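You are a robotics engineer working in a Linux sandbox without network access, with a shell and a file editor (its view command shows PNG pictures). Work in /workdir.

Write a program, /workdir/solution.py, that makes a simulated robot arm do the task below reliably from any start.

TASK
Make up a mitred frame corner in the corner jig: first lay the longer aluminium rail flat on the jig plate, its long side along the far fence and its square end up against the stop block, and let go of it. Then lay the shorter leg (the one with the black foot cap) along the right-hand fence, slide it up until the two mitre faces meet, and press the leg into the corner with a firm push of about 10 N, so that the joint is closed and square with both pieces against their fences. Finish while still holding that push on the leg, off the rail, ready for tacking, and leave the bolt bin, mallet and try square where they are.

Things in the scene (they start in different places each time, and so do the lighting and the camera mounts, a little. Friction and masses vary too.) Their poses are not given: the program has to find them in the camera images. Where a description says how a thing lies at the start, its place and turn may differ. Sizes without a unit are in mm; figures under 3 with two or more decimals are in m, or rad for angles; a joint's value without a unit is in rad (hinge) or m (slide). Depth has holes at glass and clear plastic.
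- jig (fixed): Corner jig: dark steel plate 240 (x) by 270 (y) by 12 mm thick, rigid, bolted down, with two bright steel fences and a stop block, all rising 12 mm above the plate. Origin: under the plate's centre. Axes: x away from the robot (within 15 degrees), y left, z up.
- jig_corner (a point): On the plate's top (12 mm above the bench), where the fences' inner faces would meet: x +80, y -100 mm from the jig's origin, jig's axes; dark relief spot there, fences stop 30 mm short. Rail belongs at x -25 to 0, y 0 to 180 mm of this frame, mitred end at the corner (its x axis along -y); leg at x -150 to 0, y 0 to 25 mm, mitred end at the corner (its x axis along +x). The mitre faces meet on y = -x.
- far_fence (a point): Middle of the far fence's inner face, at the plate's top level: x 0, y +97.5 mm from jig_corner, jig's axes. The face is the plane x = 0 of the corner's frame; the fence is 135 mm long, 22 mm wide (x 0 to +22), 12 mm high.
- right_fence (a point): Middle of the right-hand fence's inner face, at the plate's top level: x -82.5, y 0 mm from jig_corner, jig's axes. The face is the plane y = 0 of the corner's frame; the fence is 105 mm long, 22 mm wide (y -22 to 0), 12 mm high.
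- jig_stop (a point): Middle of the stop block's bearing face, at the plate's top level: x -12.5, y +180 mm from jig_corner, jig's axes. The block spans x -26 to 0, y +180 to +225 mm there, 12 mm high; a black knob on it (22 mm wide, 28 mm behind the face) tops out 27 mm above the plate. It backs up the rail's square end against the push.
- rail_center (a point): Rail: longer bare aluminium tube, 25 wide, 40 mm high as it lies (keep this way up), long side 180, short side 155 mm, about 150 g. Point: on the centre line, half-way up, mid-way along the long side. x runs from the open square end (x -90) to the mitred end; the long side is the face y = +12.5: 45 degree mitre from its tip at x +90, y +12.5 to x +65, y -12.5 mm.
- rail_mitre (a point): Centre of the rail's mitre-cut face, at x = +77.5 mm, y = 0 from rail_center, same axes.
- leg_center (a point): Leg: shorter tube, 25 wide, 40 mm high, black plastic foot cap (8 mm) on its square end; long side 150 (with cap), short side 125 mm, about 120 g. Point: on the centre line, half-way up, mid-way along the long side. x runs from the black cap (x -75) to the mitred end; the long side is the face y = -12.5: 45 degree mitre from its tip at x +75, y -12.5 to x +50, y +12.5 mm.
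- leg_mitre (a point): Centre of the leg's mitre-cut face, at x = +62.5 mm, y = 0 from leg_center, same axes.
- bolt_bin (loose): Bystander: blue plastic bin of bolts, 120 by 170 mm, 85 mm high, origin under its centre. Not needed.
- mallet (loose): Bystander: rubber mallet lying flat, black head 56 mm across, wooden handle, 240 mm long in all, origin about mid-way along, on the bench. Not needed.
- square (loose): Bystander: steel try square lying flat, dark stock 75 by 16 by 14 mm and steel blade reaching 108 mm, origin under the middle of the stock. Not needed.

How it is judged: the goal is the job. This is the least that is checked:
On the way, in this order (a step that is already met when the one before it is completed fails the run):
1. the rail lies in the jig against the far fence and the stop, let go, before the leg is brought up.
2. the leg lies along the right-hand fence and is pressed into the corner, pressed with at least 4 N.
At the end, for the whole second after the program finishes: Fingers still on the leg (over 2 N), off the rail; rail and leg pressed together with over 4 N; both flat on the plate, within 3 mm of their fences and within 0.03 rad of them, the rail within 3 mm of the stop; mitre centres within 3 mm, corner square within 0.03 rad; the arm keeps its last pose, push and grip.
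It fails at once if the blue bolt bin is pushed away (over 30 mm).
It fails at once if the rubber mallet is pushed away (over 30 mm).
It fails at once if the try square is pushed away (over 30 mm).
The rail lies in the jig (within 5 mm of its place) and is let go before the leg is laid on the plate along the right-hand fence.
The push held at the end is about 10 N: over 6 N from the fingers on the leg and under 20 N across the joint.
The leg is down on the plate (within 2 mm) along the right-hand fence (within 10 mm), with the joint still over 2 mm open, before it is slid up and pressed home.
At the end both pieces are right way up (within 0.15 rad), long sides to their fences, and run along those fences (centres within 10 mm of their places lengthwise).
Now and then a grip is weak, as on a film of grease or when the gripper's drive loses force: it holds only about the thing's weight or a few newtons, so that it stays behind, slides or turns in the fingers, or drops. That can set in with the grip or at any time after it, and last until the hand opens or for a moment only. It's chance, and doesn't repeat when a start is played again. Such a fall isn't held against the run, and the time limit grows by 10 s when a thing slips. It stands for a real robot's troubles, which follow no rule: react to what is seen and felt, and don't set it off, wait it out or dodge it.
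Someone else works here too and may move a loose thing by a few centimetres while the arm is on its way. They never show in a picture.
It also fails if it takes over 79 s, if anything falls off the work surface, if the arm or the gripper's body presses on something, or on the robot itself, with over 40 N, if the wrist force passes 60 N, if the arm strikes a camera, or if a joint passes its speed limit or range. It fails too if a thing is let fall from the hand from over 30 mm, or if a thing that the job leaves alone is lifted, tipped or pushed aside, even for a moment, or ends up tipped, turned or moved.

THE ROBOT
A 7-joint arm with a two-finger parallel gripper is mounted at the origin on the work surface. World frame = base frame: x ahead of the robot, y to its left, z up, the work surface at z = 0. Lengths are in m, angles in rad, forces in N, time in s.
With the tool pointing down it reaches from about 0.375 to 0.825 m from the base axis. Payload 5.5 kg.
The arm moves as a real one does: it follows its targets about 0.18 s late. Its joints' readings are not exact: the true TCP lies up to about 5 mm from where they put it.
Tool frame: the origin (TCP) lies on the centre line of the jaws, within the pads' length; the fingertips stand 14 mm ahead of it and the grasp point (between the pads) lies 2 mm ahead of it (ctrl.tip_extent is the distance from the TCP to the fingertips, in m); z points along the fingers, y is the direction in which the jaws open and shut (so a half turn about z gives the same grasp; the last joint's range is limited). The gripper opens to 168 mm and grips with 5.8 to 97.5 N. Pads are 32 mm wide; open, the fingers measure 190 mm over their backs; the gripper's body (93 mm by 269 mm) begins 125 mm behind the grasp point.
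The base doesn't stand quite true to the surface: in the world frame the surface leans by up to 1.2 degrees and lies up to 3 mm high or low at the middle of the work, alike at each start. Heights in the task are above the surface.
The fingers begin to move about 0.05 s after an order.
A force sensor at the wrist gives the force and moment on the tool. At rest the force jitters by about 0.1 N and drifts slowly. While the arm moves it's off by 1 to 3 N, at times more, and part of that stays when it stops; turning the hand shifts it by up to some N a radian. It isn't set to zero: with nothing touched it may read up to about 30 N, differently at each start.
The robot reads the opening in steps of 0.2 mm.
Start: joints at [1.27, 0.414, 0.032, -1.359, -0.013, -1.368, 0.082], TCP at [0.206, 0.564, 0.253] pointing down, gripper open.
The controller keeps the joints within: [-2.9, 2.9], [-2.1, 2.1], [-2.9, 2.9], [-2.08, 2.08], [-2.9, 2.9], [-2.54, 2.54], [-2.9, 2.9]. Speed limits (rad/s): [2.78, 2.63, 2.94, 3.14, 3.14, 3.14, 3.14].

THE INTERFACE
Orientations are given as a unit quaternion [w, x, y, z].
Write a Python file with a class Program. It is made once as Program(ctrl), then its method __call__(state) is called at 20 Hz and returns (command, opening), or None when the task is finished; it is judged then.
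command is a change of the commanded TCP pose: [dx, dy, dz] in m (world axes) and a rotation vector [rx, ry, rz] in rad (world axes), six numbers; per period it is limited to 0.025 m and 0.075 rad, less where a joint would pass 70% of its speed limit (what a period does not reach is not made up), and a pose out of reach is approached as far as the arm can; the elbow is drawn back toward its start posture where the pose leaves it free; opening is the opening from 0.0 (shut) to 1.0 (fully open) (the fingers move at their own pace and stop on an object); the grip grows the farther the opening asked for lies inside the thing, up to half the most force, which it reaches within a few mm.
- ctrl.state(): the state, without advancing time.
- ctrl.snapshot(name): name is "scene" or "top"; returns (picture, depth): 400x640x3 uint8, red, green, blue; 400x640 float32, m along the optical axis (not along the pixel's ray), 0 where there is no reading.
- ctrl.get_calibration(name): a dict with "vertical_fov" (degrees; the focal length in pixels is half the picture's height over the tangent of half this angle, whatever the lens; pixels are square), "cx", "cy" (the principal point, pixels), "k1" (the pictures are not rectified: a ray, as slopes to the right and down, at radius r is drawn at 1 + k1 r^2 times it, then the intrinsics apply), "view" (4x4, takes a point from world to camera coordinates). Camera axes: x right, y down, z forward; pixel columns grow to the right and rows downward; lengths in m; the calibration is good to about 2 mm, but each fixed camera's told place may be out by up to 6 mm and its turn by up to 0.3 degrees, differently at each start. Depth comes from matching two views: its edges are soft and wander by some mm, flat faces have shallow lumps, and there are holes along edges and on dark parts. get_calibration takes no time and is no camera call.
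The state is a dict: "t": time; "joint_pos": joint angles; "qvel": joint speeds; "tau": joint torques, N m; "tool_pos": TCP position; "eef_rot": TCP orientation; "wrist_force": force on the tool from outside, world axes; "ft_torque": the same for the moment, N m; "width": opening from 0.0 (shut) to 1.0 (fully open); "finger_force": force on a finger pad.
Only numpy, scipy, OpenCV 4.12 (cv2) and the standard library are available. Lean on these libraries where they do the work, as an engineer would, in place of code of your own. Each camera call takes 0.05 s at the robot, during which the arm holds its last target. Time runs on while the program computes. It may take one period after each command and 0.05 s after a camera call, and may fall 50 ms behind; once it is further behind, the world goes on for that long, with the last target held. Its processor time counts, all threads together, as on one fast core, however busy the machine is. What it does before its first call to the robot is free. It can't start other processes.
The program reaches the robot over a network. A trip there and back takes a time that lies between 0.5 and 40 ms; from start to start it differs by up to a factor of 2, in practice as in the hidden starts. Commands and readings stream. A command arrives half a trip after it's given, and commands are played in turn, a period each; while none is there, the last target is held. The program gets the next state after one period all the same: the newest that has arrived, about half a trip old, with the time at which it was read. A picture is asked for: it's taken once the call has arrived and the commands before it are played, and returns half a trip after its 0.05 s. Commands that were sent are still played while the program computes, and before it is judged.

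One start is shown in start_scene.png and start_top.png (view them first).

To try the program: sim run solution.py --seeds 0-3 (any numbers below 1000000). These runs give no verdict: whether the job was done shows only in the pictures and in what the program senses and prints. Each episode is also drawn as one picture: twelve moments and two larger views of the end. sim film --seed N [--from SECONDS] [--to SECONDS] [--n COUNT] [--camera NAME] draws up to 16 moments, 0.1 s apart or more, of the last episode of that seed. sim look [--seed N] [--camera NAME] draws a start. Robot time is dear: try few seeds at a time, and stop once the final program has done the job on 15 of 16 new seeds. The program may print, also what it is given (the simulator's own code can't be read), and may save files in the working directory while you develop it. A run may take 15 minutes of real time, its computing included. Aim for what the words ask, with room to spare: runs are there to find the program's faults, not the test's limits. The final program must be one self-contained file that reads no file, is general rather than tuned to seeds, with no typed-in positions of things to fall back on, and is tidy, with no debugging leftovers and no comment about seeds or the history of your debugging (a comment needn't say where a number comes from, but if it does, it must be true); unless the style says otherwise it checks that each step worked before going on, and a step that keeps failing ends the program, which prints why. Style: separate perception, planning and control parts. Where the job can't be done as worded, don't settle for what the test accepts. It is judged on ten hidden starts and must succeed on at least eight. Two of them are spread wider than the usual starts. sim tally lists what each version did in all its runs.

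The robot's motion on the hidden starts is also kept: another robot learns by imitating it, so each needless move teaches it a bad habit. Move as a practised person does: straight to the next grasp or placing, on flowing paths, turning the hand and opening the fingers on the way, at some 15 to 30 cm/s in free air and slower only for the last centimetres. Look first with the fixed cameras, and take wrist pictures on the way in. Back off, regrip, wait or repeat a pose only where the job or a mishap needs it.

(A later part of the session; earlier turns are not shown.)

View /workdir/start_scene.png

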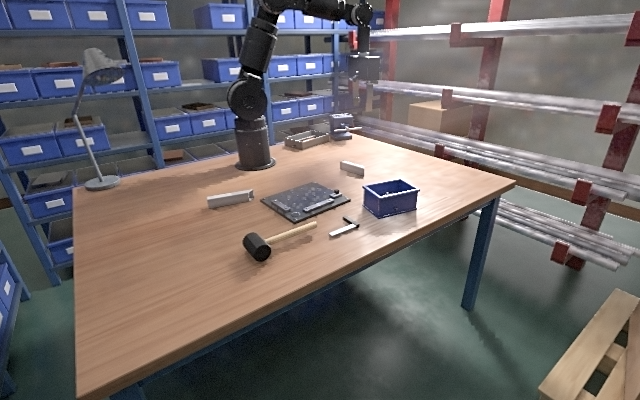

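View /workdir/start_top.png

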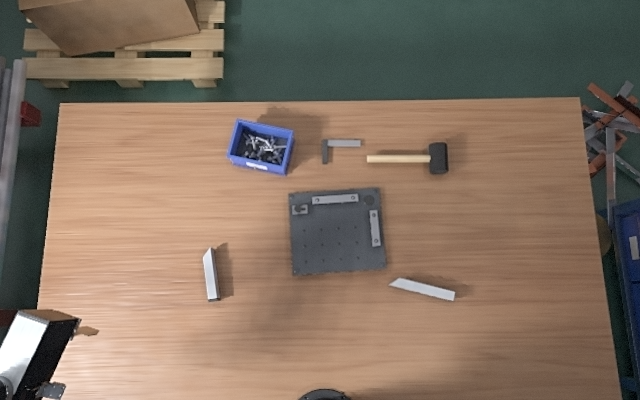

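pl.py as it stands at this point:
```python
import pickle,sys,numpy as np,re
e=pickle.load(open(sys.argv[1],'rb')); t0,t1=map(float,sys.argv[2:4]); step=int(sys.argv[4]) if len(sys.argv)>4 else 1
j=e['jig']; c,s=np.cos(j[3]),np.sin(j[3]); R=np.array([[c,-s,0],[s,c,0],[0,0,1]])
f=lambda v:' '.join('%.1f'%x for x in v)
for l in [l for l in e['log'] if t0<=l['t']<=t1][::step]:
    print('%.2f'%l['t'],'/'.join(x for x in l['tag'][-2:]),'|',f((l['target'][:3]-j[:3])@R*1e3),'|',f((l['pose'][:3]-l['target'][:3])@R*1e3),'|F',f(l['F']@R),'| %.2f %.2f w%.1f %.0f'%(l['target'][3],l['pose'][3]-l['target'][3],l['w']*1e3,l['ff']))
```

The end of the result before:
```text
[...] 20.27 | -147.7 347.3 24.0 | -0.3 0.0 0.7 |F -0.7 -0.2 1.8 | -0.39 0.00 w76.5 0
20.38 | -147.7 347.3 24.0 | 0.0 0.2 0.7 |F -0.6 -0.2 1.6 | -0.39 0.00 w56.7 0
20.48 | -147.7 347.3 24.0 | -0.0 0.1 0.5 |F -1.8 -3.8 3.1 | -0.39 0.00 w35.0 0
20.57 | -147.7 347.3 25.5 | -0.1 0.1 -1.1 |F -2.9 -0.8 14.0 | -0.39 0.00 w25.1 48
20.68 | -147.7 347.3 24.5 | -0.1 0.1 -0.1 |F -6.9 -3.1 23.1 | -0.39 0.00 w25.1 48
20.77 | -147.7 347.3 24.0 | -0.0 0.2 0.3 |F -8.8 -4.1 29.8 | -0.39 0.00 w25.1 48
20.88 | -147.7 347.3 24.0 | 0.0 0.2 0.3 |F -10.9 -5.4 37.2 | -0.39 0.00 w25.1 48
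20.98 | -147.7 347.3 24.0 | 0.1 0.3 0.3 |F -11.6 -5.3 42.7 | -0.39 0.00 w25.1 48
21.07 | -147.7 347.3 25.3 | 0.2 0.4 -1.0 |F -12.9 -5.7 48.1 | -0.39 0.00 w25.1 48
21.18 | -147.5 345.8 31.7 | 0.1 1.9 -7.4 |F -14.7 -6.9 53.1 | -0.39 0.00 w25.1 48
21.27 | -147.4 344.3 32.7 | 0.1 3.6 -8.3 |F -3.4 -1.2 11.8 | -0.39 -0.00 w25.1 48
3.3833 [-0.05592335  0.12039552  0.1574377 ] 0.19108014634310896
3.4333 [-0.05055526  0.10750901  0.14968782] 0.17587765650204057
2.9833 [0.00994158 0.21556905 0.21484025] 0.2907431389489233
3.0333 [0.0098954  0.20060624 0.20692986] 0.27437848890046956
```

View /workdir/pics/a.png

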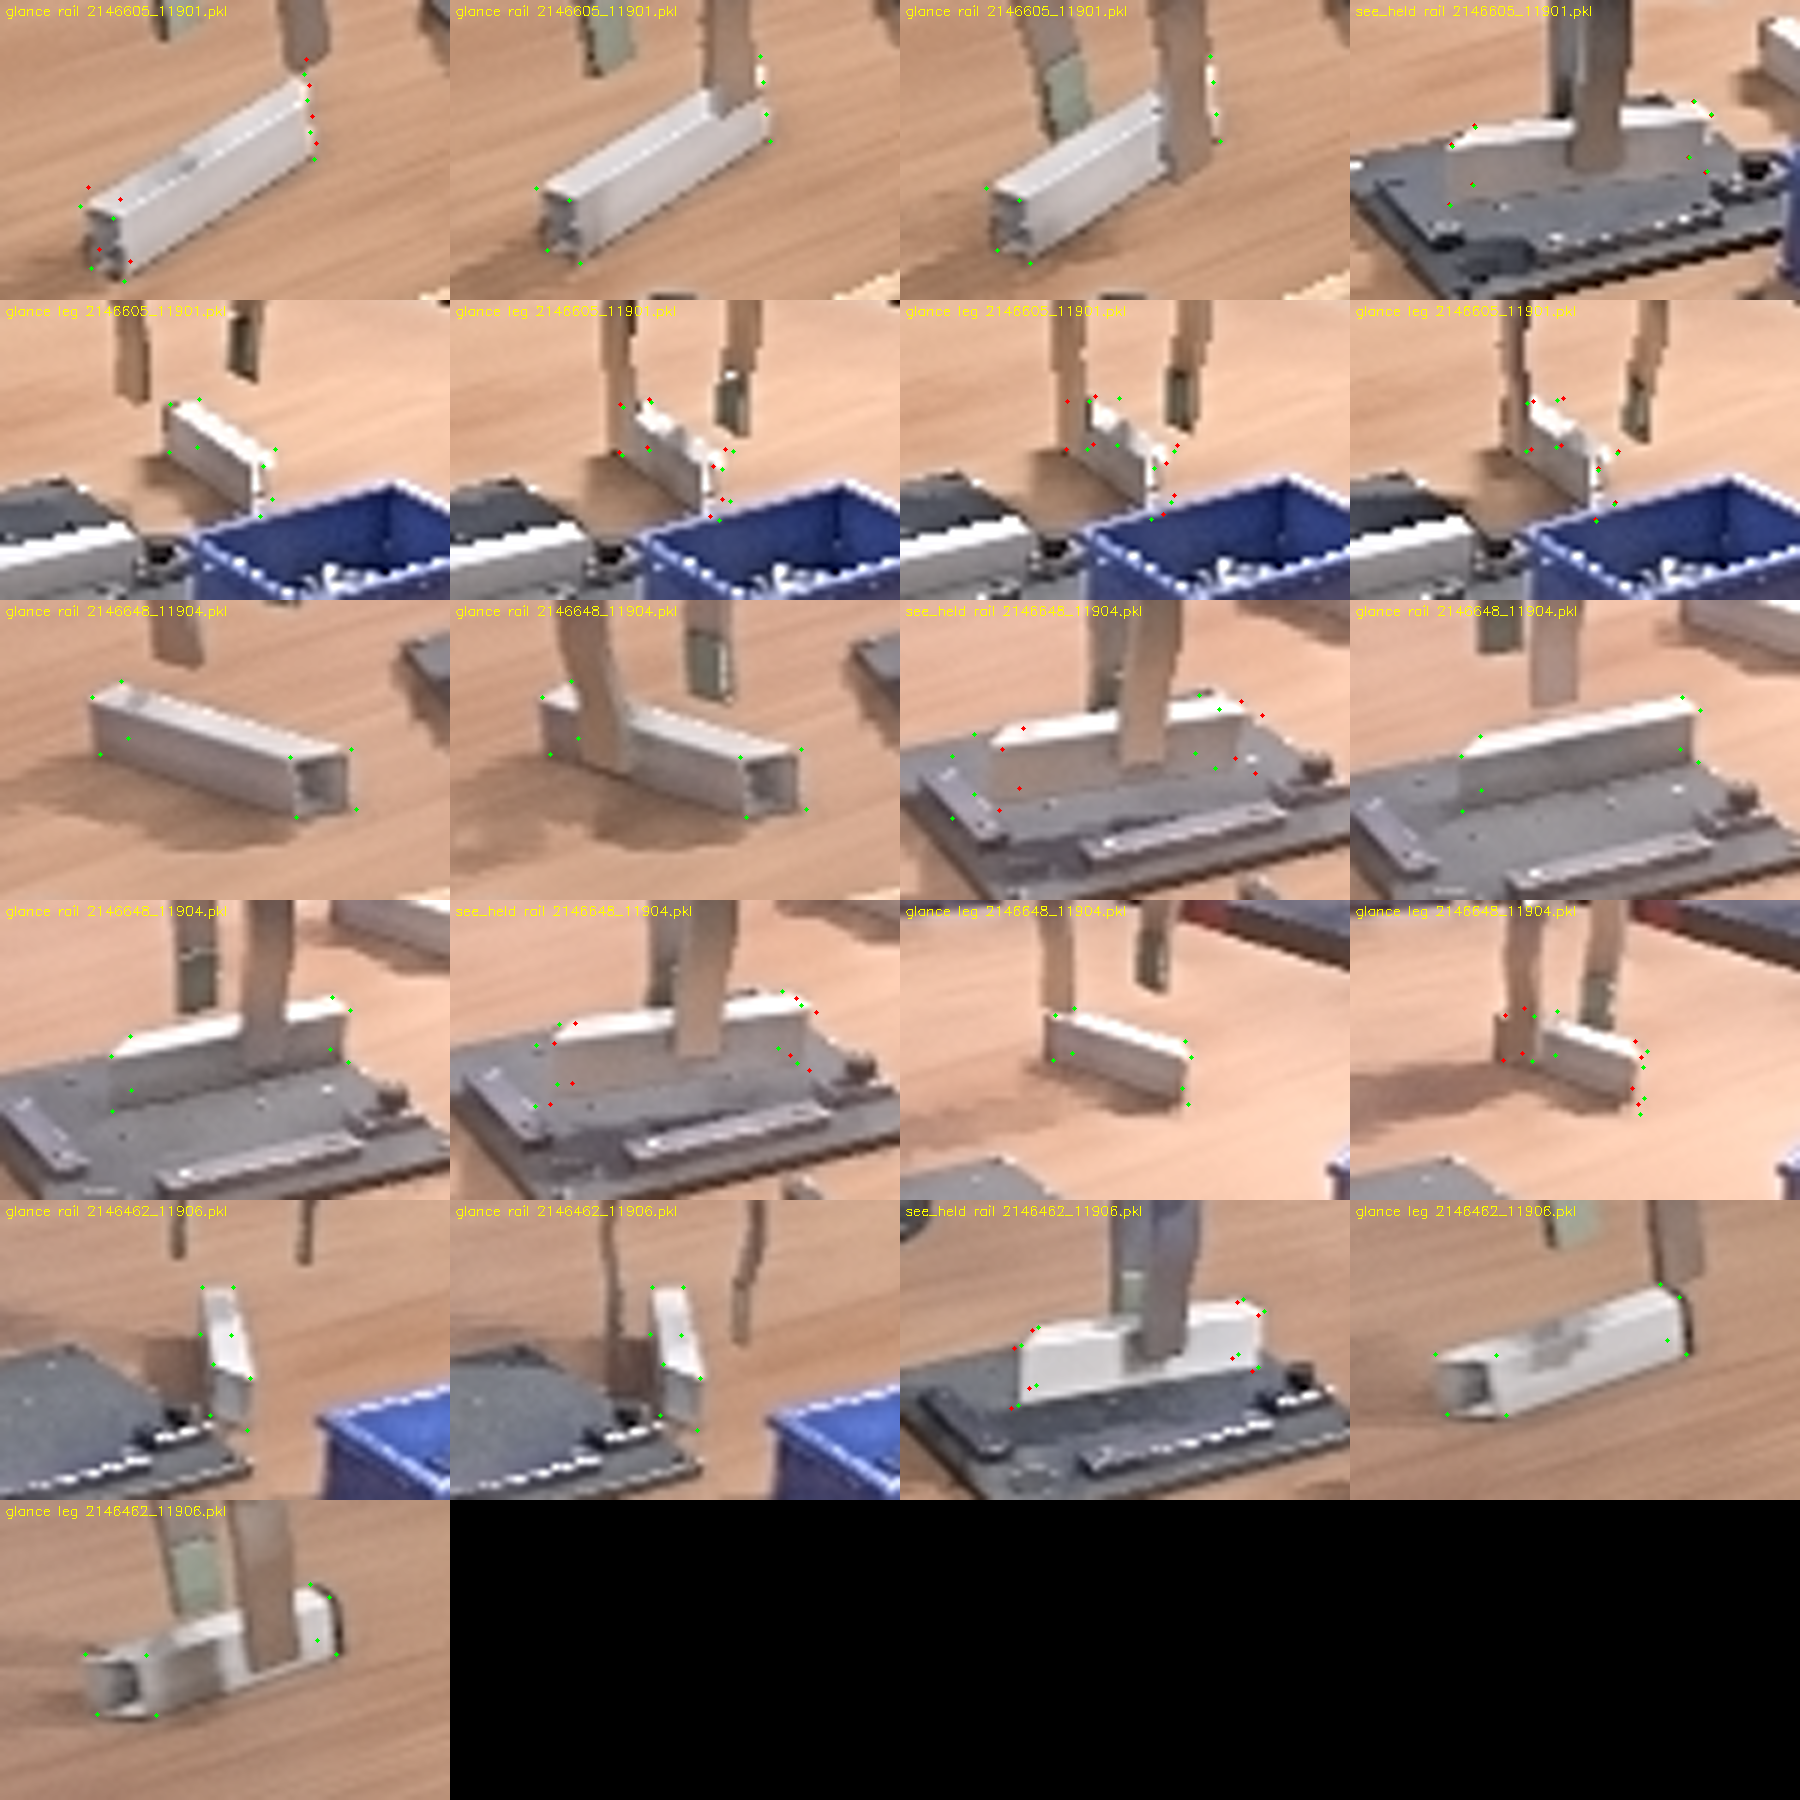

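```bash
cd /workdir; python3 pl.py data/run_2146462* 14.8 19.9 | cut -d' ' -f1,3-14,18-; echo; python3 pl.py data/run_2146505* 18.2 22.9 | cut -d' ' -f1,3-14,18-; echo;  python3 pl.py data/run_2146505* 9.6 11 | cut -d' ' -f1,3-14,18-
```

```text
14.84 | -108.0 16.7 35.1 | -0.1 4.8 2.1 |F 0.1 -0.1 0.2 w25.1 6
14.89 | -108.0 16.0 34.8 | -0.2 4.5 2.1 |F 0.0 -0.4 0.2 w25.1 6
14.94 | -108.0 15.3 34.4 | -0.2 4.2 2.1 |F -0.3 -0.2 -0.2 w25.1 6
14.99 | -108.0 14.6 34.0 | -0.3 4.0 2.1 |F -0.0 0.1 0.5 w25.1 6
15.04 | -108.0 13.9 34.8 | -0.3 3.8 0.9 |F -0.3 1.3 4.1 w25.1 4
15.09 | -108.0 13.2 35.1 | -0.3 3.9 0.3 |F -0.3 3.5 12.3 w25.1 5
15.14 | -108.0 12.5 35.0 | -0.3 4.0 0.2 |F 0.1 3.3 12.3 w25.1 5
15.19 | -108.0 11.8 34.8 | -0.4 4.0 0.2 |F 0.6 3.3 12.6 w25.1 5
15.24 | -108.0 11.1 34.8 | -0.5 4.0 0.2 |F 0.9 3.1 12.2 w25.1 5
15.29 | -108.0 10.4 35.0 | -0.7 4.0 -0.0 |F 0.3 1.3 5.7 w25.1 6
15.34 | -108.0 9.7 35.2 | -0.9 3.9 -0.3 |F 1.1 2.6 9.9 w25.1 5
15.39 | -108.0 9.0 35.3 | -1.1 3.9 -0.4 |F 1.7 3.0 12.6 w25.1 5
15.44 | -108.0 8.3 35.2 | -1.2 3.9 -0.4 |F 0.8 3.4 12.9 w25.1 5
15.49 | -108.0 7.6 35.2 | -1.2 4.0 -0.3 |F -0.0 2.6 9.4 w25.1 5
15.54 | -108.0 6.9 35.3 | -1.3 3.9 -0.4 |F 0.2 2.0 7.6 w25.1 5
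15.59 | -108.0 6.2 35.4 | -1.3 3.9 -0.5 |F 0.1 1.8 7.4 w25.1 5
15.64 | -108.0 8.3 35.6 | -1.3 1.6 -0.7 |F -2.4 9.4 13.9 w25.1 6
15.69 | -108.0 9.2 35.7 | -1.3 0.7 -0.9 |F -4.1 13.8 16.3 w25.1 7
15.74 | -107.1 9.2 35.8 | -2.2 0.6 -1.0 |F -6.8 16.7 19.9 w25.1 8
15.79 | -106.2 8.8 35.9 | -3.1 1.0 -1.1 |F -6.9 17.1 19.1 w25.1 9
15.84 | -105.3 9.1 36.0 | -4.0 0.7 -1.2 |F -6.0 17.6 18.2 w25.1 9
15.89 | -104.4 10.1 36.1 | -4.9 -0.3 -1.2 |F -8.0 16.7 14.6 w25.1 9
15.94 | -103.5 10.8 36.1 | -5.7 -1.1 -1.2 |F -8.3 16.3 12.6 w25.1 8
15.99 | -102.6 10.9 36.2 | -6.0 -1.3 -1.2 |F -7.4 15.4 10.4 w25.1 8
16.04 | -101.7 10.8 36.2 | -6.0 -1.2 -1.1 |F -6.0 13.9 7.5 w25.1 8
16.09 | -100.8 10.7 36.1 | -5.7 -1.1 -1.0 |F -3.5 9.7 2.9 w25.1 8
16.14 | -99.9 10.7 36.1 | -5.3 -0.9 -1.0 |F -1.5 4.1 0.9 w25.1 7
16.19 | -99.0 10.8 36.1 | -5.0 -1.1 -0.9 |F -0.8 3.7 0.8 w25.1 7
16.24 | -98.1 11.0 36.1 | -5.2 -1.2 -0.8 |F -1.1 4.3 -0.5 w25.1 7
16.29 | -97.2 10.8 36.0 | -5.2 -1.0 -0.6 |F -0.7 2.8 -0.3 w25.1 7
16.34 | -96.3 10.8 35.9 | -4.9 -0.8 -0.3 |F -0.3 0.6 -0.1 w25.1 7
16.39 | -95.4 10.7 35.9 | -4.5 -0.6 0.0 |F 0.3 -0.2 -0.1 w25.1 7
16.44 | -94.5 10.6 35.8 | -4.3 -0.4 0.3 |F 0.2 -0.3 -0.0 w25.1 7
16.49 | -93.6 10.4 35.6 | -4.2 -0.1 0.6 |F 0.2 -0.0 0.0 w25.1 7
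16.54 | -92.7 10.2 35.5 | -4.2 0.1 0.8 |F 0.3 -0.1 0.1 w25.1 7
16.59 | -91.8 9.9 35.3 | -4.2 0.3 1.0 |F 0.2 0.0 -0.3 w25.1 7
16.64 | -90.9 9.6 35.1 | -4.3 0.6 1.2 |F -0.1 0.1 0.5 w25.1 7
16.69 | -90.0 9.3 34.9 | -4.3 0.9 1.3 |F -0.1 0.2 0.0 w25.1 7
16.74 | -89.1 8.9 34.6 | -4.3 1.3 1.5 |F 0.0 0.0 0.1 w25.1 7
16.79 | -88.2 8.4 34.4 | -4.3 1.7 1.6 |F -0.1 -0.3 0.6 w25.1 7
16.84 | -87.3 8.0 34.1 | -4.3 2.2 1.8 |F -0.3 -0.1 0.3 w25.1 7
16.89 | -86.4 7.4 33.8 | -4.3 2.7 1.9 |F -0.1 0.0 0.1 w25.1 7
16.94 | -85.5 8.7 33.5 | -4.4 1.1 2.1 |F -1.3 6.1 0.8 w25.1 8
16.99 | -84.6 9.7 34.2 | -4.9 -0.1 1.0 |F -3.9 13.7 7.5 w25.1 10
17.04 | -83.7 10.0 34.5 | -5.6 -0.2 0.4 |F -7.8 16.5 13.8 w25.1 8
17.09 | -82.8 9.6 34.4 | -5.7 0.2 0.3 |F -6.7 13.2 11.4 w25.1 7
17.14 | -81.9 9.4 34.2 | -5.7 0.6 0.3 |F -5.7 9.5 12.2 w25.1 6
17.19 | -81.0 9.7 33.9 | -5.4 0.2 0.6 |F -2.4 6.8 1.5 w25.1 7
17.24 | -80.1 10.1 33.9 | -5.0 -0.2 0.8 |F -1.2 5.9 -0.0 w25.1 7
17.29 | -79.2 10.1 33.9 | -4.8 -0.2 0.9 |F -1.2 4.6 0.1 w25.1 7
17.34 | -78.3 9.6 33.8 | -4.6 0.4 1.0 |F -0.5 1.5 0.3 w25.1 6
17.39 | -79.7 9.5 33.7 | -2.9 0.5 0.9 |F -5.3 -0.4 2.9 w25.1 6
17.44 | -80.0 9.5 34.0 | -2.4 0.5 0.5 |F -8.3 1.0 10.1 w25.1 6
17.49 | -79.8 9.3 34.1 | -2.4 0.7 0.2 |F -9.7 1.3 8.6 w25.1 6
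17.54 | -79.0 9.2 34.1 | -2.7 0.8 0.0 |F -8.2 4.1 8.6 w25.1 6
17.59 | -79.0 8.9 34.1 | -2.7 1.0 -0.1 |F -9.6 4.3 13.3 w24.9 49
17.64 | -79.5 8.7 34.3 | -2.1 1.3 -0.2 |F -9.6 4.8 13.8 w24.9 49
17.69 | -79.6 8.4 34.2 | -2.0 1.6 -0.1 |F -8.9 3.9 3.9 w24.9 49
17.74 | -79.3 9.5 34.1 | -2.3 0.4 0.0 |F -8.3 8.6 0.9 w24.9 49
17.79 | -78.9 10.2 34.1 | -2.7 -0.3 0.0 |F -8.3 12.7 1.4 w24.9 49
17.84 | -78.9 10.2 34.1 | -2.7 -0.3 -0.0 |F -8.2 11.1 2.1 w24.9 49
17.89 | -79.1 9.9 34.2 | -2.5 -0.0 -0.1 |F -8.5 10.3 1.9 w24.9 49
17.94 | -79.2 10.0 34.1 | -2.4 -0.2 -0.0 |F -8.4 10.3 2.0 w24.9 49
17.99 | -79.0 10.6 34.1 | -2.6 -0.8 0.1 |F -8.3 10.2 0.8 w24.9 49
18.04 | -78.8 11.1 34.1 | -2.8 -1.2 -0.0 |F -8.9 10.2 3.1 w24.9 49
18.09 | -78.9 11.2 34.2 | -2.7 -1.3 -0.1 |F -9.1 10.1 3.8 w24.9 49
18.14 | -79.0 11.2 34.2 | -2.6 -1.3 -0.1 |F -9.3 10.3 4.3 w24.9 49
18.19 | -79.0 11.4 34.2 | -2.6 -1.5 -0.1 |F -9.8 10.4 4.4 w24.9 49
18.24 | -78.9 11.8 34.2 | -2.7 -1.9 -0.1 |F -9.9 10.3 4.3 w24.9 49
18.29 | -78.9 12.1 34.2 | -2.7 -2.2 -0.1 |F -9.9 10.1 4.1 w24.9 49
18.34 | -78.9 12.2 34.2 | -2.7 -2.4 -0.1 |F -9.7 10.1 4.1 w24.9 49
18.39 | -78.9 12.1 34.2 | -2.7 -2.2 -0.1 |F -9.7 7.7 3.3 w24.9 49
18.44 | -78.9 11.7 34.2 | -2.7 -1.8 -0.1 |F -9.2 2.2 2.8 w24.9 49
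18.49 | -78.8 11.7 34.2 | -2.8 -1.6 -0.1 |F -8.9 -1.2 2.5 w24.9 49
18.54 | -78.7 11.6 34.2 | -2.8 -1.5 -0.1 |F -8.9 -2.9 2.5 w24.9 49
18.59 | -78.7 11.5 34.2 | -2.8 -1.4 -0.1 |F -8.9 -2.8 2.5 w24.9 49
18.64 | -78.7 11.5 34.2 | -2.9 -1.4 -0.1 |F -8.9 -2.8 2.7 w24.9 49
18.69 | -78.7 11.5 34.2 | -2.8 -1.4 -0.1 |F -10.1 -2.7 3.0 w24.9 49
18.74 | -78.7 11.5 34.2 | -2.8 -1.4 -0.1 |F -10.3 -2.7 4.2 w24.9 49
18.79 | -78.7 11.5 34.2 | -2.8 -1.4 -0.1 |F -10.4 -2.6 5.2 w24.9 49
18.84 | -78.7 11.5 34.2 | -2.8 -1.4 -0.1 |F -10.8 -2.6 5.8 w24.9 49
18.89 | -78.7 11.5 34.2 | -2.8 -1.4 -0.1 |F -11.1 -2.5 6.0 w24.9 49
18.94 | -78.7 11.5 34.2 | -2.8 -1.4 -0.1 |F -10.9 -2.6 5.9 w24.9 49
18.99 | -78.7 11.5 34.2 | -2.8 -1.4 -0.1 |F -11.1 -2.9 5.8 w24.9 49
19.04 | -78.7 11.5 34.2 | -2.8 -1.4 -0.1 |F -11.0 -2.6 6.0 w24.9 49
19.09 | -78.7 11.5 34.2 | -2.8 -1.4 -0.1 |F -11.2 -2.6 6.0 w24.9 49
19.14 | -78.7 11.5 34.2 | -2.8 -1.4 -0.1 |F -11.2 -2.7 6.3 w24.9 49
19.19 | -78.7 11.5 34.2 | -2.9 -1.4 -0.1 |F -11.4 -2.6 6.3 w24.9 49
19.24 | -78.7 11.5 34.2 | -2.8 -1.4 -0.1 |F -11.3 -2.4 6.4 w24.9 49
19.29 | -78.7 11.5 34.2 | -2.9 -1.4 -0.1 |F -11.4 -2.7 6.6 w24.9 49
19.34 | -78.7 11.5 34.2 | -2.8 -1.4 -0.1 |F -11.6 -2.9 6.7 w24.9 49
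19.39 | -78.7 11.5 34.2 | -2.8 -1.4 -0.1 |F -11.6 -2.6 6.9 w24.9 49
19.44 | -78.7 11.5 34.2 | -2.8 -1.4 -0.1 |F -11.7 -2.6 7.0 w24.9 49
19.49 | -78.7 11.5 34.2 | -2.8 -1.3 -0.1 |F -11.8 -2.7 7.2 w24.9 49
19.54 | -78.7 11.5 34.2 | -2.8 -1.4 -0.1 |F -11.7 -2.7 7.3 w24.9 49
19.59 | -78.7 11.5 34.2 | -2.8 -1.4 -0.1 |F -11.7 -2.5 7.6 w24.9 49
19.64 | -78.7 11.5 34.2 | -2.8 -1.4 -0.1 |F -11.8 -2.7 7.6 w24.9 49
19.69 | -78.7 11.5 34.2 | -2.8 -1.4 -0.1 |F -11.9 -2.7 7.8 w24.9 49
19.74 | -78.7 11.5 34.2 | -2.8 -1.4 -0.1 |F -11.9 -2.5 7.8 w24.9 49
19.79 | -78.7 11.5 34.2 | -2.8 -1.4 -0.1 |F -12.0 -2.7 8.1 w24.9 49

18.22 | -108.0 13.2 33.4 | 0.2 3.7 2.3 |F 0.1 -0.4 0.6 w25.1 7
18.27 | -108.0 12.5 33.0 | 0.2 3.7 2.3 |F -0.1 0.1 0.7 w25.1 7
18.32 | -108.0 11.8 33.7 | 0.2 3.7 1.2 |F -0.0 0.2 1.3 w25.1 5
18.37 | -108.0 11.1 33.8 | 0.2 3.7 0.8 |F -0.3 0.2 1.5 w25.1 5
18.42 | -108.0 10.4 33.9 | 0.2 3.8 0.5 |F -0.8 2.7 12.7 w25.1 5
18.47 | -108.0 12.8 33.8 | 0.3 1.1 0.4 |F 0.7 12.4 15.2 w25.1 7
18.52 | -108.0 13.3 33.8 | 0.3 0.6 0.2 |F -0.9 12.0 16.1 w25.1 7
18.57 | -107.1 13.4 34.2 | -0.6 0.4 -0.2 |F -0.8 16.2 20.5 w25.1 9
18.62 | -106.2 12.8 34.4 | -1.4 1.1 -0.4 |F -1.4 12.9 18.5 w25.1 8
18.67 | -105.3 12.7 34.4 | -2.3 1.2 -0.5 |F -2.4 8.8 19.0 w25.1 8
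18.72 | -104.4 13.5 34.5 | -3.2 0.4 -0.5 |F -2.6 8.6 19.1 w25.1 8
18.77 | -103.5 13.9 34.6 | -4.1 -0.1 -0.7 |F -3.4 8.5 19.7 w25.1 8
18.82 | -102.6 13.8 34.8 | -5.0 0.1 -0.9 |F -5.3 6.2 17.9 w25.1 9
18.87 | -101.7 13.3 34.9 | -5.6 0.6 -1.1 |F -6.3 4.8 16.8 w25.1 8
18.92 | -100.8 13.2 34.9 | -5.6 0.8 -1.0 |F -4.6 3.0 13.0 w25.1 7
18.97 | -99.9 13.4 34.8 | -5.3 0.6 -0.9 |F -1.9 2.1 6.6 w25.1 7
19.02 | -99.0 13.6 34.8 | -5.3 0.5 -0.9 |F -2.4 1.8 6.4 w25.1 7
19.07 | -98.1 13.5 35.0 | -5.4 0.6 -1.1 |F -2.6 2.2 7.5 w25.1 7
19.12 | -97.2 13.3 35.1 | -5.5 0.7 -1.2 |F -3.6 3.0 9.4 w25.1 8
19.17 | -96.3 13.3 35.1 | -5.5 0.7 -1.2 |F -3.3 2.7 9.0 w25.1 7
19.22 | -95.4 13.4 35.0 | -5.5 0.6 -1.1 |F -3.0 2.5 7.1 w25.1 7
19.27 | -94.5 13.4 35.0 | -5.4 0.6 -1.1 |F -2.4 2.3 5.1 w25.1 7
19.32 | -93.6 13.3 35.0 | -5.4 0.7 -1.0 |F -0.9 1.7 0.6 w25.1 7
19.37 | -92.7 13.2 34.9 | -5.4 0.7 -0.8 |F -1.2 2.2 0.1 w25.1 7
19.42 | -91.8 13.2 34.9 | -5.2 0.7 -0.5 |F -1.0 2.1 0.4 w25.1 7
19.47 | -90.9 13.3 34.8 | -4.9 0.6 -0.2 |F -0.9 3.0 0.1 w25.1 8
19.52 | -90.0 13.3 34.7 | -4.7 0.6 0.1 |F -1.0 3.0 0.2 w25.1 8
19.57 | -89.1 13.3 34.5 | -4.6 0.5 0.4 |F -1.1 3.7 0.2 w25.1 8
19.62 | -88.2 13.3 34.4 | -4.5 0.5 0.6 |F -1.3 3.7 0.3 w25.1 8
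19.67 | -87.3 13.4 34.2 | -4.5 0.4 0.8 |F -1.3 4.0 0.3 w25.1 8
19.72 | -86.4 13.4 34.0 | -4.5 0.4 1.0 |F -1.2 4.2 0.4 w25.1 8
19.77 | -85.5 13.5 33.8 | -4.4 0.3 1.1 |F -1.2 4.0 0.6 w25.1 8
19.82 | -84.6 13.5 33.6 | -4.4 0.3 1.3 |F -1.3 4.0 0.4 w25.1 8
19.87 | -83.7 13.5 33.3 | -4.4 0.3 1.4 |F -1.3 4.3 0.5 w25.1 8
19.92 | -82.8 13.6 33.0 | -4.4 0.2 1.6 |F -1.6 4.2 0.7 w25.1 8
19.97 | -81.9 13.6 32.7 | -4.4 0.1 1.7 |F -1.8 4.3 0.8 w25.1 8
20.02 | -81.0 13.7 32.4 | -4.3 0.1 1.9 |F -1.4 4.4 0.6 w25.1 8
20.07 | -80.1 13.7 32.0 | -4.3 0.1 2.0 |F -1.6 4.3 0.4 w25.1 8
20.12 | -79.2 13.9 33.1 | -4.7 -0.1 0.8 |F -6.9 5.4 18.5 w25.1 9
20.17 | -78.3 14.0 33.3 | -4.8 -0.2 0.6 |F -6.2 5.7 16.9 w25.1 9
20.22 | -77.4 14.1 33.2 | -4.7 -0.3 0.7 |F -6.8 5.8 18.4 w25.1 9
20.27 | -76.5 14.0 33.0 | -4.7 -0.3 0.9 |F -6.5 4.9 17.6 w25.1 9
20.32 | -75.6 14.0 32.8 | -4.5 -0.2 1.1 |F -3.6 3.9 6.8 w25.1 9
20.37 | -74.7 13.9 33.1 | -4.2 -0.1 0.8 |F -2.2 3.0 4.6 w25.1 8
20.42 | -73.8 13.9 33.3 | -4.2 -0.1 0.6 |F -2.7 2.5 6.6 w25.1 8
20.47 | -72.9 14.0 33.5 | -4.7 -0.3 0.4 |F -7.4 3.0 14.2 w25.1 9
20.52 | -74.8 14.1 33.4 | -2.7 -0.3 0.4 |F -10.4 3.6 15.9 w25.1 9
20.57 | -75.2 14.1 33.4 | -2.2 -0.3 0.3 |F -12.0 3.6 13.8 w25.1 9
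20.62 | -75.0 14.0 33.5 | -2.2 -0.3 0.1 |F -13.3 3.4 12.6 w25.1 9
20.67 | -74.3 14.0 33.7 | -2.6 -0.3 -0.2 |F -12.7 2.9 13.6 w25.1 9
20.72 | -74.4 14.1 33.9 | -2.4 -0.4 -0.4 |F -13.9 3.4 18.7 w24.9 49
20.77 | -75.2 14.3 34.1 | -1.7 -0.6 -0.6 |F -14.2 5.0 20.4 w24.9 49
20.82 | -75.4 14.2 34.1 | -1.4 -0.5 -0.6 |F -12.8 3.9 20.5 w24.9 49
20.87 | -75.2 14.2 34.3 | -1.7 -0.5 -0.8 |F -12.3 4.1 21.9 w24.9 49
20.92 | -74.9 14.2 34.5 | -1.9 -0.5 -1.0 |F -12.7 3.8 23.4 w24.9 49
20.97 | -75.1 14.2 34.7 | -1.7 -0.5 -1.2 |F -12.8 3.7 23.7 w24.9 49
21.02 | -75.5 14.3 34.9 | -1.3 -0.6 -1.3 |F -12.6 3.9 23.5 w24.9 49
21.07 | -75.6 14.3 35.0 | -1.3 -0.6 -1.5 |F -11.8 3.7 24.2 w24.9 49
21.12 | -75.4 14.3 35.2 | -1.5 -0.6 -1.7 |F -11.4 3.5 25.5 w24.9 49
21.17 | -75.3 14.3 35.4 | -1.5 -0.6 -1.9 |F -11.3 3.4 26.6 w24.9 49
21.22 | -75.4 14.3 35.5 | -1.5 -0.6 -2.0 |F -10.8 3.0 23.7 w24.9 49
21.27 | -75.5 14.2 35.5 | -1.3 -0.5 -2.0 |F -10.6 2.3 15.3 w24.9 49
21.32 | -75.5 14.2 35.5 | -1.4 -0.5 -2.0 |F -9.9 2.2 14.9 w24.9 49
21.37 | -75.3 14.1 35.6 | -1.5 -0.4 -2.1 |F -9.3 1.8 11.8 w24.9 49
21.42 | -75.3 14.1 35.7 | -1.6 -0.4 -2.1 |F -9.3 1.4 8.2 w24.9 49
21.47 | -75.3 14.1 35.7 | -1.5 -0.3 -2.2 |F -9.2 1.7 7.4 w24.9 49
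21.52 | -75.3 14.0 35.7 | -1.5 -0.3 -2.2 |F -8.7 1.9 7.6 w24.9 49
21.57 | -75.2 14.0 35.8 | -1.6 -0.3 -2.2 |F -8.6 1.8 7.9 w24.9 49
21.62 | -75.2 13.9 35.8 | -1.7 -0.2 -2.3 |F -8.7 1.8 7.1 w24.9 49
21.67 | -75.1 13.9 35.8 | -1.8 -0.2 -2.3 |F -8.5 2.2 6.4 w24.9 49
21.72 | -75.1 13.9 35.8 | -1.8 -0.2 -2.3 |F -8.4 2.1 6.7 w24.9 49
21.77 | -75.1 13.9 35.8 | -1.8 -0.2 -2.3 |F -8.3 2.3 7.1 w24.9 49
21.82 | -75.1 13.9 35.8 | -1.8 -0.2 -2.3 |F -8.2 2.7 7.5 w24.9 49
21.87 | -75.1 13.9 35.8 | -1.8 -0.2 -2.3 |F -8.2 2.3 7.2 w24.9 49
21.92 | -75.1 13.9 35.8 | -1.8 -0.2 -2.3 |F -8.1 2.2 7.0 w24.9 49
21.97 | -75.1 13.9 35.8 | -1.7 -0.2 -2.3 |F -8.1 2.6 6.8 w24.9 49
22.02 | -75.1 13.9 35.8 | -1.8 -0.2 -2.3 |F -8.3 2.6 6.4 w24.9 49
22.07 | -75.1 13.9 35.8 | -1.8 -0.2 -2.3 |F -8.4 2.7 6.3 w24.9 49
22.12 | -75.1 13.9 35.8 | -1.8 -0.2 -2.3 |F -8.5 2.4 6.1 w24.9 49
22.17 | -75.1 13.9 35.8 | -1.7 -0.2 -2.3 |F -8.7 2.4 5.6 w24.9 49
22.22 | -75.1 13.9 35.8 | -1.8 -0.2 -2.3 |F -9.0 2.4 5.4 w24.9 49
22.27 | -75.1 13.9 35.8 | -1.8 -0.2 -2.3 |F -9.0 2.6 5.2 w24.9 49
22.32 | -75.1 13.9 35.8 | -1.8 -0.3 -2.3 |F -9.0 2.3 5.0 w24.9 49
22.37 | -75.1 13.9 35.8 | -1.7 -0.2 -2.3 |F -9.1 2.4 4.6 w24.9 49
22.42 | -75.1 13.9 35.8 | -1.8 -0.2 -2.3 |F -9.5 2.4 4.6 w24.9 49
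22.47 | -75.1 13.9 35.8 | -1.8 -0.2 -2.3 |F -9.5 2.4 4.4 w24.9 49
22.52 | -75.1 13.9 35.8 | -1.8 -0.2 -2.3 |F -9.5 2.3 4.1 w24.9 49
22.57 | -75.1 13.9 35.8 | -1.7 -0.2 -2.3 |F -9.8 2.5 3.9 w24.9 49
22.62 | -75.1 13.9 35.8 | -1.7 -0.2 -2.3 |F -9.7 2.4 3.7 w24.9 49
22.67 | -75.1 13.9 35.8 | -1.7 -0.2 -2.3 |F -9.9 2.5 3.7 w24.9 49
22.72 | -75.1 13.9 35.8 | -1.7 -0.3 -2.3 |F -10.0 2.5 3.7 w24.9 49
22.77 | -75.1 13.9 35.8 | -1.7 -0.3 -2.3 |F -10.1 2.4 3.2 w24.9 49
22.82 | -75.1 13.9 35.8 | -1.7 -0.2 -2.3 |F -10.3 2.4 2.9 w24.9 49
22.87 | -75.1 13.9 35.8 | -1.7 -0.3 -2.3 |F -10.4 2.5 2.8 w24.9 49

9.62 | -10.1 107.6 47.5 | -3.2 -3.4 0.6 |F -0.3 -1.3 0.6 w24.9 22
9.67 | -9.4 108.3 47.5 | -3.3 -3.4 0.5 |F -0.3 -1.2 0.7 w24.9 22
9.72 | -8.7 109.0 47.5 | -3.3 -3.4 0.5 |F -0.3 -1.2 0.7 w24.9 22
9.77 | -8.0 109.7 47.5 | -3.3 -3.4 0.5 |F -0.2 -1.1 0.9 w24.9 22
9.82 | -7.3 110.4 47.5 | -3.4 -3.4 0.5 |F -2.1 -1.3 1.4 w24.9 22
9.87 | -8.9 108.7 47.5 | -1.7 -1.5 0.5 |F -4.4 -5.2 3.0 w24.9 49
9.92 | -9.3 108.3 47.5 | -1.2 -1.0 0.5 |F -6.5 -7.2 5.7 w24.9 49
9.97 | -9.3 108.3 47.4 | -1.1 -1.0 0.6 |F -8.6 -9.0 7.5 w24.9 49
10.02 | -8.9 108.7 47.1 | -1.5 -1.4 0.8 |F -9.2 -8.7 10.0 w24.9 49
10.07 | -8.4 108.6 46.4 | -2.1 -1.4 1.4 |F -3.0 -6.1 7.1 w24.9 49
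10.12 | -8.4 107.8 45.2 | -2.2 -0.6 2.7 |F 1.7 -4.6 3.9 w24.9 49
10.17 | -8.3 106.9 43.6 | -2.4 0.3 4.5 |F 1.7 -5.6 2.2 w24.9 49
10.22 | -8.2 105.8 41.9 | -2.6 1.5 6.3 |F 2.1 -10.9 2.0 w24.9 49
10.27 | -8.0 104.9 40.3 | -2.6 2.5 7.8 |F 1.9 -17.5 4.4 w24.9 49
10.32 | -7.8 104.2 39.1 | -2.9 2.9 8.4 |F 0.9 -16.8 6.6 w24.9 49
10.37 | -7.5 104.4 38.4 | -3.3 2.2 8.1 |F -1.7 -8.1 7.0 w24.9 49
10.42 | -7.2 104.5 38.1 | -3.7 1.3 7.1 |F -3.4 -4.1 9.5 w24.9 49
10.47 | -6.9 104.5 38.0 | -4.1 0.6 5.8 |F -5.3 -2.0 14.2 w24.9 49
10.52 | -6.5 104.6 38.2 | -4.5 -0.1 4.4 |F -6.2 -1.0 14.0 w24.9 49
10.57 | -6.0 104.7 38.3 | -4.9 -0.9 3.1 |F -5.4 -0.4 13.0 w24.9 49
10.62 | -6.0 104.7 38.3 | -4.9 -1.4 2.2 |F -5.8 -0.7 12.4 w24.9 49
10.67 | -6.0 104.7 38.3 | -4.6 -1.7 1.6 |F -3.4 -1.5 2.8 w25.1 8
10.72 | -6.0 104.7 38.3 | -4.3 -1.4 1.0 |F -2.5 -2.2 1.8 w25.8 1
10.77 | -6.0 104.7 38.5 | -2.6 -0.4 0.5 |F 0.2 0.3 1.5 w32.6 0
10.82 | -6.0 104.7 39.7 | -1.4 0.4 -0.8 |F 0.4 0.4 2.0 w42.0 0
10.87 | -6.0 104.7 42.4 | -0.7 0.9 -3.5 |F 0.1 0.1 1.5 w48.5 0
10.92 | -6.0 104.7 46.8 | -0.4 1.5 -8.0 |F -0.1 -0.1 1.7 w50.7 0
10.97 | -6.0 104.7 52.8 | -0.2 1.9 -13.9 |F -0.2 0.5 1.6 w51.7 0
```

```bash
cd /workdir; python3 pl.py data/run_2146505* 5.1 9.9 3| cut -d' ' -f1,3-; python3 - <<'E'
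import pickle,numpy as np,glob,itertools
for f in sorted(glob.glob('data/run_*')):
    e=pickle.load(open(f,'rb'))
    print(f,[(k,round(g[0]['t'],1),len(g)) for k,g in ((k,list(g)) for k,g in itertools.groupby(e['log'],lambda l:int(round(l['ff']/8)*8))) if len(g)>2])
E
sim tally
```

```text
5.13 | -276.3 -203.5 24.0 | -0.5 0.3 -0.3 |F 0.1 -0.9 -0.2 | -0.79 -0.00 w67.1 0
5.28 | -276.3 -203.5 24.0 | -0.2 1.0 -0.8 |F -0.1 -0.4 -0.9 | -0.79 -0.00 w35.0 0
5.43 | -276.1 -203.3 27.9 | 0.1 0.6 -3.9 |F -0.1 -0.4 -1.8 | -0.79 -0.00 w24.9 49
5.58 | -271.5 -198.0 44.5 | -4.3 -5.5 -19.2 |F -0.1 -0.3 -2.4 | -0.75 -0.05 w24.9 24
5.73 | -256.3 -180.5 61.1 | -21.4 -21.2 -28.6 |F -2.0 -0.7 -2.8 | -0.60 -0.18 w24.9 22
5.88 | -236.7 -157.8 65.0 | -32.2 -36.1 -14.4 |F -1.9 -0.6 -1.2 | -0.41 -0.29 w24.9 22
6.03 | -216.9 -134.9 65.0 | -32.0 -39.7 -1.1 |F -0.5 -1.0 -0.4 | -0.22 -0.32 w24.9 22
6.18 | -197.1 -112.1 65.0 | -32.5 -39.5 1.6 |F 0.3 -1.2 -1.5 | -0.03 -0.32 w24.9 22
6.33 | -177.3 -89.2 65.0 | -33.0 -39.4 1.6 |F -0.6 -0.1 -2.9 | 0.16 -0.32 w24.9 22
6.48 | -157.5 -66.3 65.0 | -32.3 -39.7 3.2 |F -0.1 -0.5 -1.4 | 0.35 -0.32 w24.9 22
6.63 | -137.7 -43.5 65.0 | -31.5 -40.0 4.6 |F 0.8 0.5 -1.4 | 0.54 -0.32 w24.9 22
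6.78 | -117.9 -20.6 65.0 | -31.6 -40.0 4.6 |F 0.8 -0.1 -2.4 | 0.73 -0.32 w24.9 22
6.93 | -98.1 2.2 65.0 | -31.5 -39.9 4.6 |F 0.5 -0.4 -2.0 | 0.92 -0.32 w24.9 22
7.08 | -78.3 25.1 65.0 | -31.4 -39.9 4.8 |F 0.7 -0.2 -1.9 | 1.11 -0.32 w24.9 22
7.23 | -58.5 47.9 65.0 | -31.4 -39.9 4.9 |F 0.5 -0.7 -2.1 | 1.30 -0.32 w24.9 22
7.38 | -39.4 70.0 65.0 | -30.6 -39.0 5.0 |F -0.1 -0.1 -2.2 | 1.48 -0.32 w24.9 22
7.53 | -27.7 83.5 65.0 | -22.6 -29.7 5.1 |F 1.4 -0.3 -2.1 | 1.59 -0.24 w24.9 22
7.68 | -25.5 86.0 65.0 | -8.0 -11.8 4.9 |F -0.0 0.8 -1.9 | 1.61 -0.10 w24.9 22
7.92 | -25.5 86.4 63.9 | 1.3 1.4 5.0 |F 0.0 0.6 -1.7 | 1.61 -0.01 w24.9 22
8.07 | -25.5 88.1 59.2 | 1.1 -1.9 8.1 |F 0.4 -0.6 -1.5 | 1.61 0.00 w24.9 22
8.22 | -25.5 90.2 53.3 | -1.4 -4.7 10.5 |F -1.4 -0.6 -1.8 | 1.61 -0.00 w24.9 22
8.37 | -25.5 91.8 48.6 | -0.7 -3.3 9.4 |F -0.3 -0.3 -1.7 | 1.61 0.00 w24.9 22
8.52 | -25.5 92.2 47.5 | -0.0 -1.2 4.8 |F 0.3 0.1 -2.0 | 1.61 0.00 w24.9 22
8.67 | -23.4 94.3 47.5 | -2.6 -2.1 1.0 |F 0.1 0.2 0.1 | 1.61 0.00 w24.9 22
8.82 | -21.3 96.4 47.5 | -3.8 -3.4 0.5 |F -0.1 -0.1 -0.2 | 1.61 -0.00 w24.9 22
8.97 | -19.2 98.5 47.5 | -2.2 -3.1 0.8 |F 0.4 -0.1 -0.1 | 1.61 -0.00 w24.9 22
9.12 | -17.1 100.6 47.5 | -1.4 -2.7 0.5 |F 0.5 -0.0 -0.2 | 1.61 0.00 w24.9 22
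9.27 | -15.0 102.7 47.5 | -2.5 -3.0 0.5 |F -0.4 0.0 0.1 | 1.61 -0.00 w24.9 22
9.42 | -12.9 104.8 47.5 | -2.9 -3.3 0.5 |F -0.5 -0.7 0.3 | 1.61 -0.00 w24.9 22
9.57 | -10.8 106.9 47.5 | -3.1 -3.4 0.6 |F -0.0 -1.3 0.7 | 1.61 -0.00 w24.9 22
9.72 | -8.7 109.0 47.5 | -3.3 -3.4 0.5 |F -0.3 -1.2 0.7 | 1.61 -0.00 w24.9 22
9.87 | -8.9 108.7 47.5 | -1.7 -1.5 0.5 |F -4.4 -5.2 3.0 | 1.61 -0.00 w24.9 49
data/run_2146462_11906.pkl [(0, 0.0, 52), (48, 3.0, 92), (8, 7.8, 8), (0, 8.2, 71), (48, 12.0, 36), (8, 13.8, 24), (8, 15.1, 50), (48, 17.6, 45)]
data/run_2146505_11903.pkl [(0, 0.0, 98), (48, 5.4, 4), (24, 5.6, 84), (48, 9.9, 16), (0, 10.7, 70), (48, 14.5, 50), (8, 17.0, 75), (48, 20.7, 44)]
data/run_2146605_11901.pkl [(0, 0.0, 99), (48, 5.4, 99), (8, 10.5, 20), (0, 11.5, 169), (48, 20.6, 56), (24, 23.4, 16), (8, 24.2, 3), (0, 24.4, 246)]
data/run_2146648_11904.pkl [(0, 0.0, 82), (48, 4.5, 92), (8, 9.2, 15), (8, 10.0, 4), (0, 10.2, 93), (48, 15.1, 115), (0, 21.0, 650)]
version 1, probe.py: 12 runs, on seeds 0-11; peak wrist force 0 N, highest fall 0 mm, largest shift of a thing to be left alone 0 mm
version 2, exp1.py: 1 runs, on seeds 0; peak wrist force 24 N, highest fall 0 mm, largest shift of a thing to be left alone 0 mm
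version 3, exp1.py: 1 runs, on seeds 0; peak wrist force 24 N, highest fall 0 mm, largest shift of a thing to be left alone 0 mm
version 4, exp2.py: 1 runs, on seeds 0; peak wrist force 26 N, highest fall 0 mm, largest shift of a thing to be left alone 0 mm
version 5, dev.py: 2 runs, on seeds 0-1; peak wrist force 46 N, highest fall 0 mm, largest shift of a thing to be left alone 0 mm
version 6, dev.py: 4 runs, on seeds 2-5; peak wrist force 32 N, highest fall 0 mm, largest shift of a thing to be left alone 0 mm
version 7, dev.py: 4 runs, on seeds 2-5; peak wrist force 52 N, highest fall 0 mm, largest shift of a thing to be left alone 0 mm
The program as it stands hasn't run.
```

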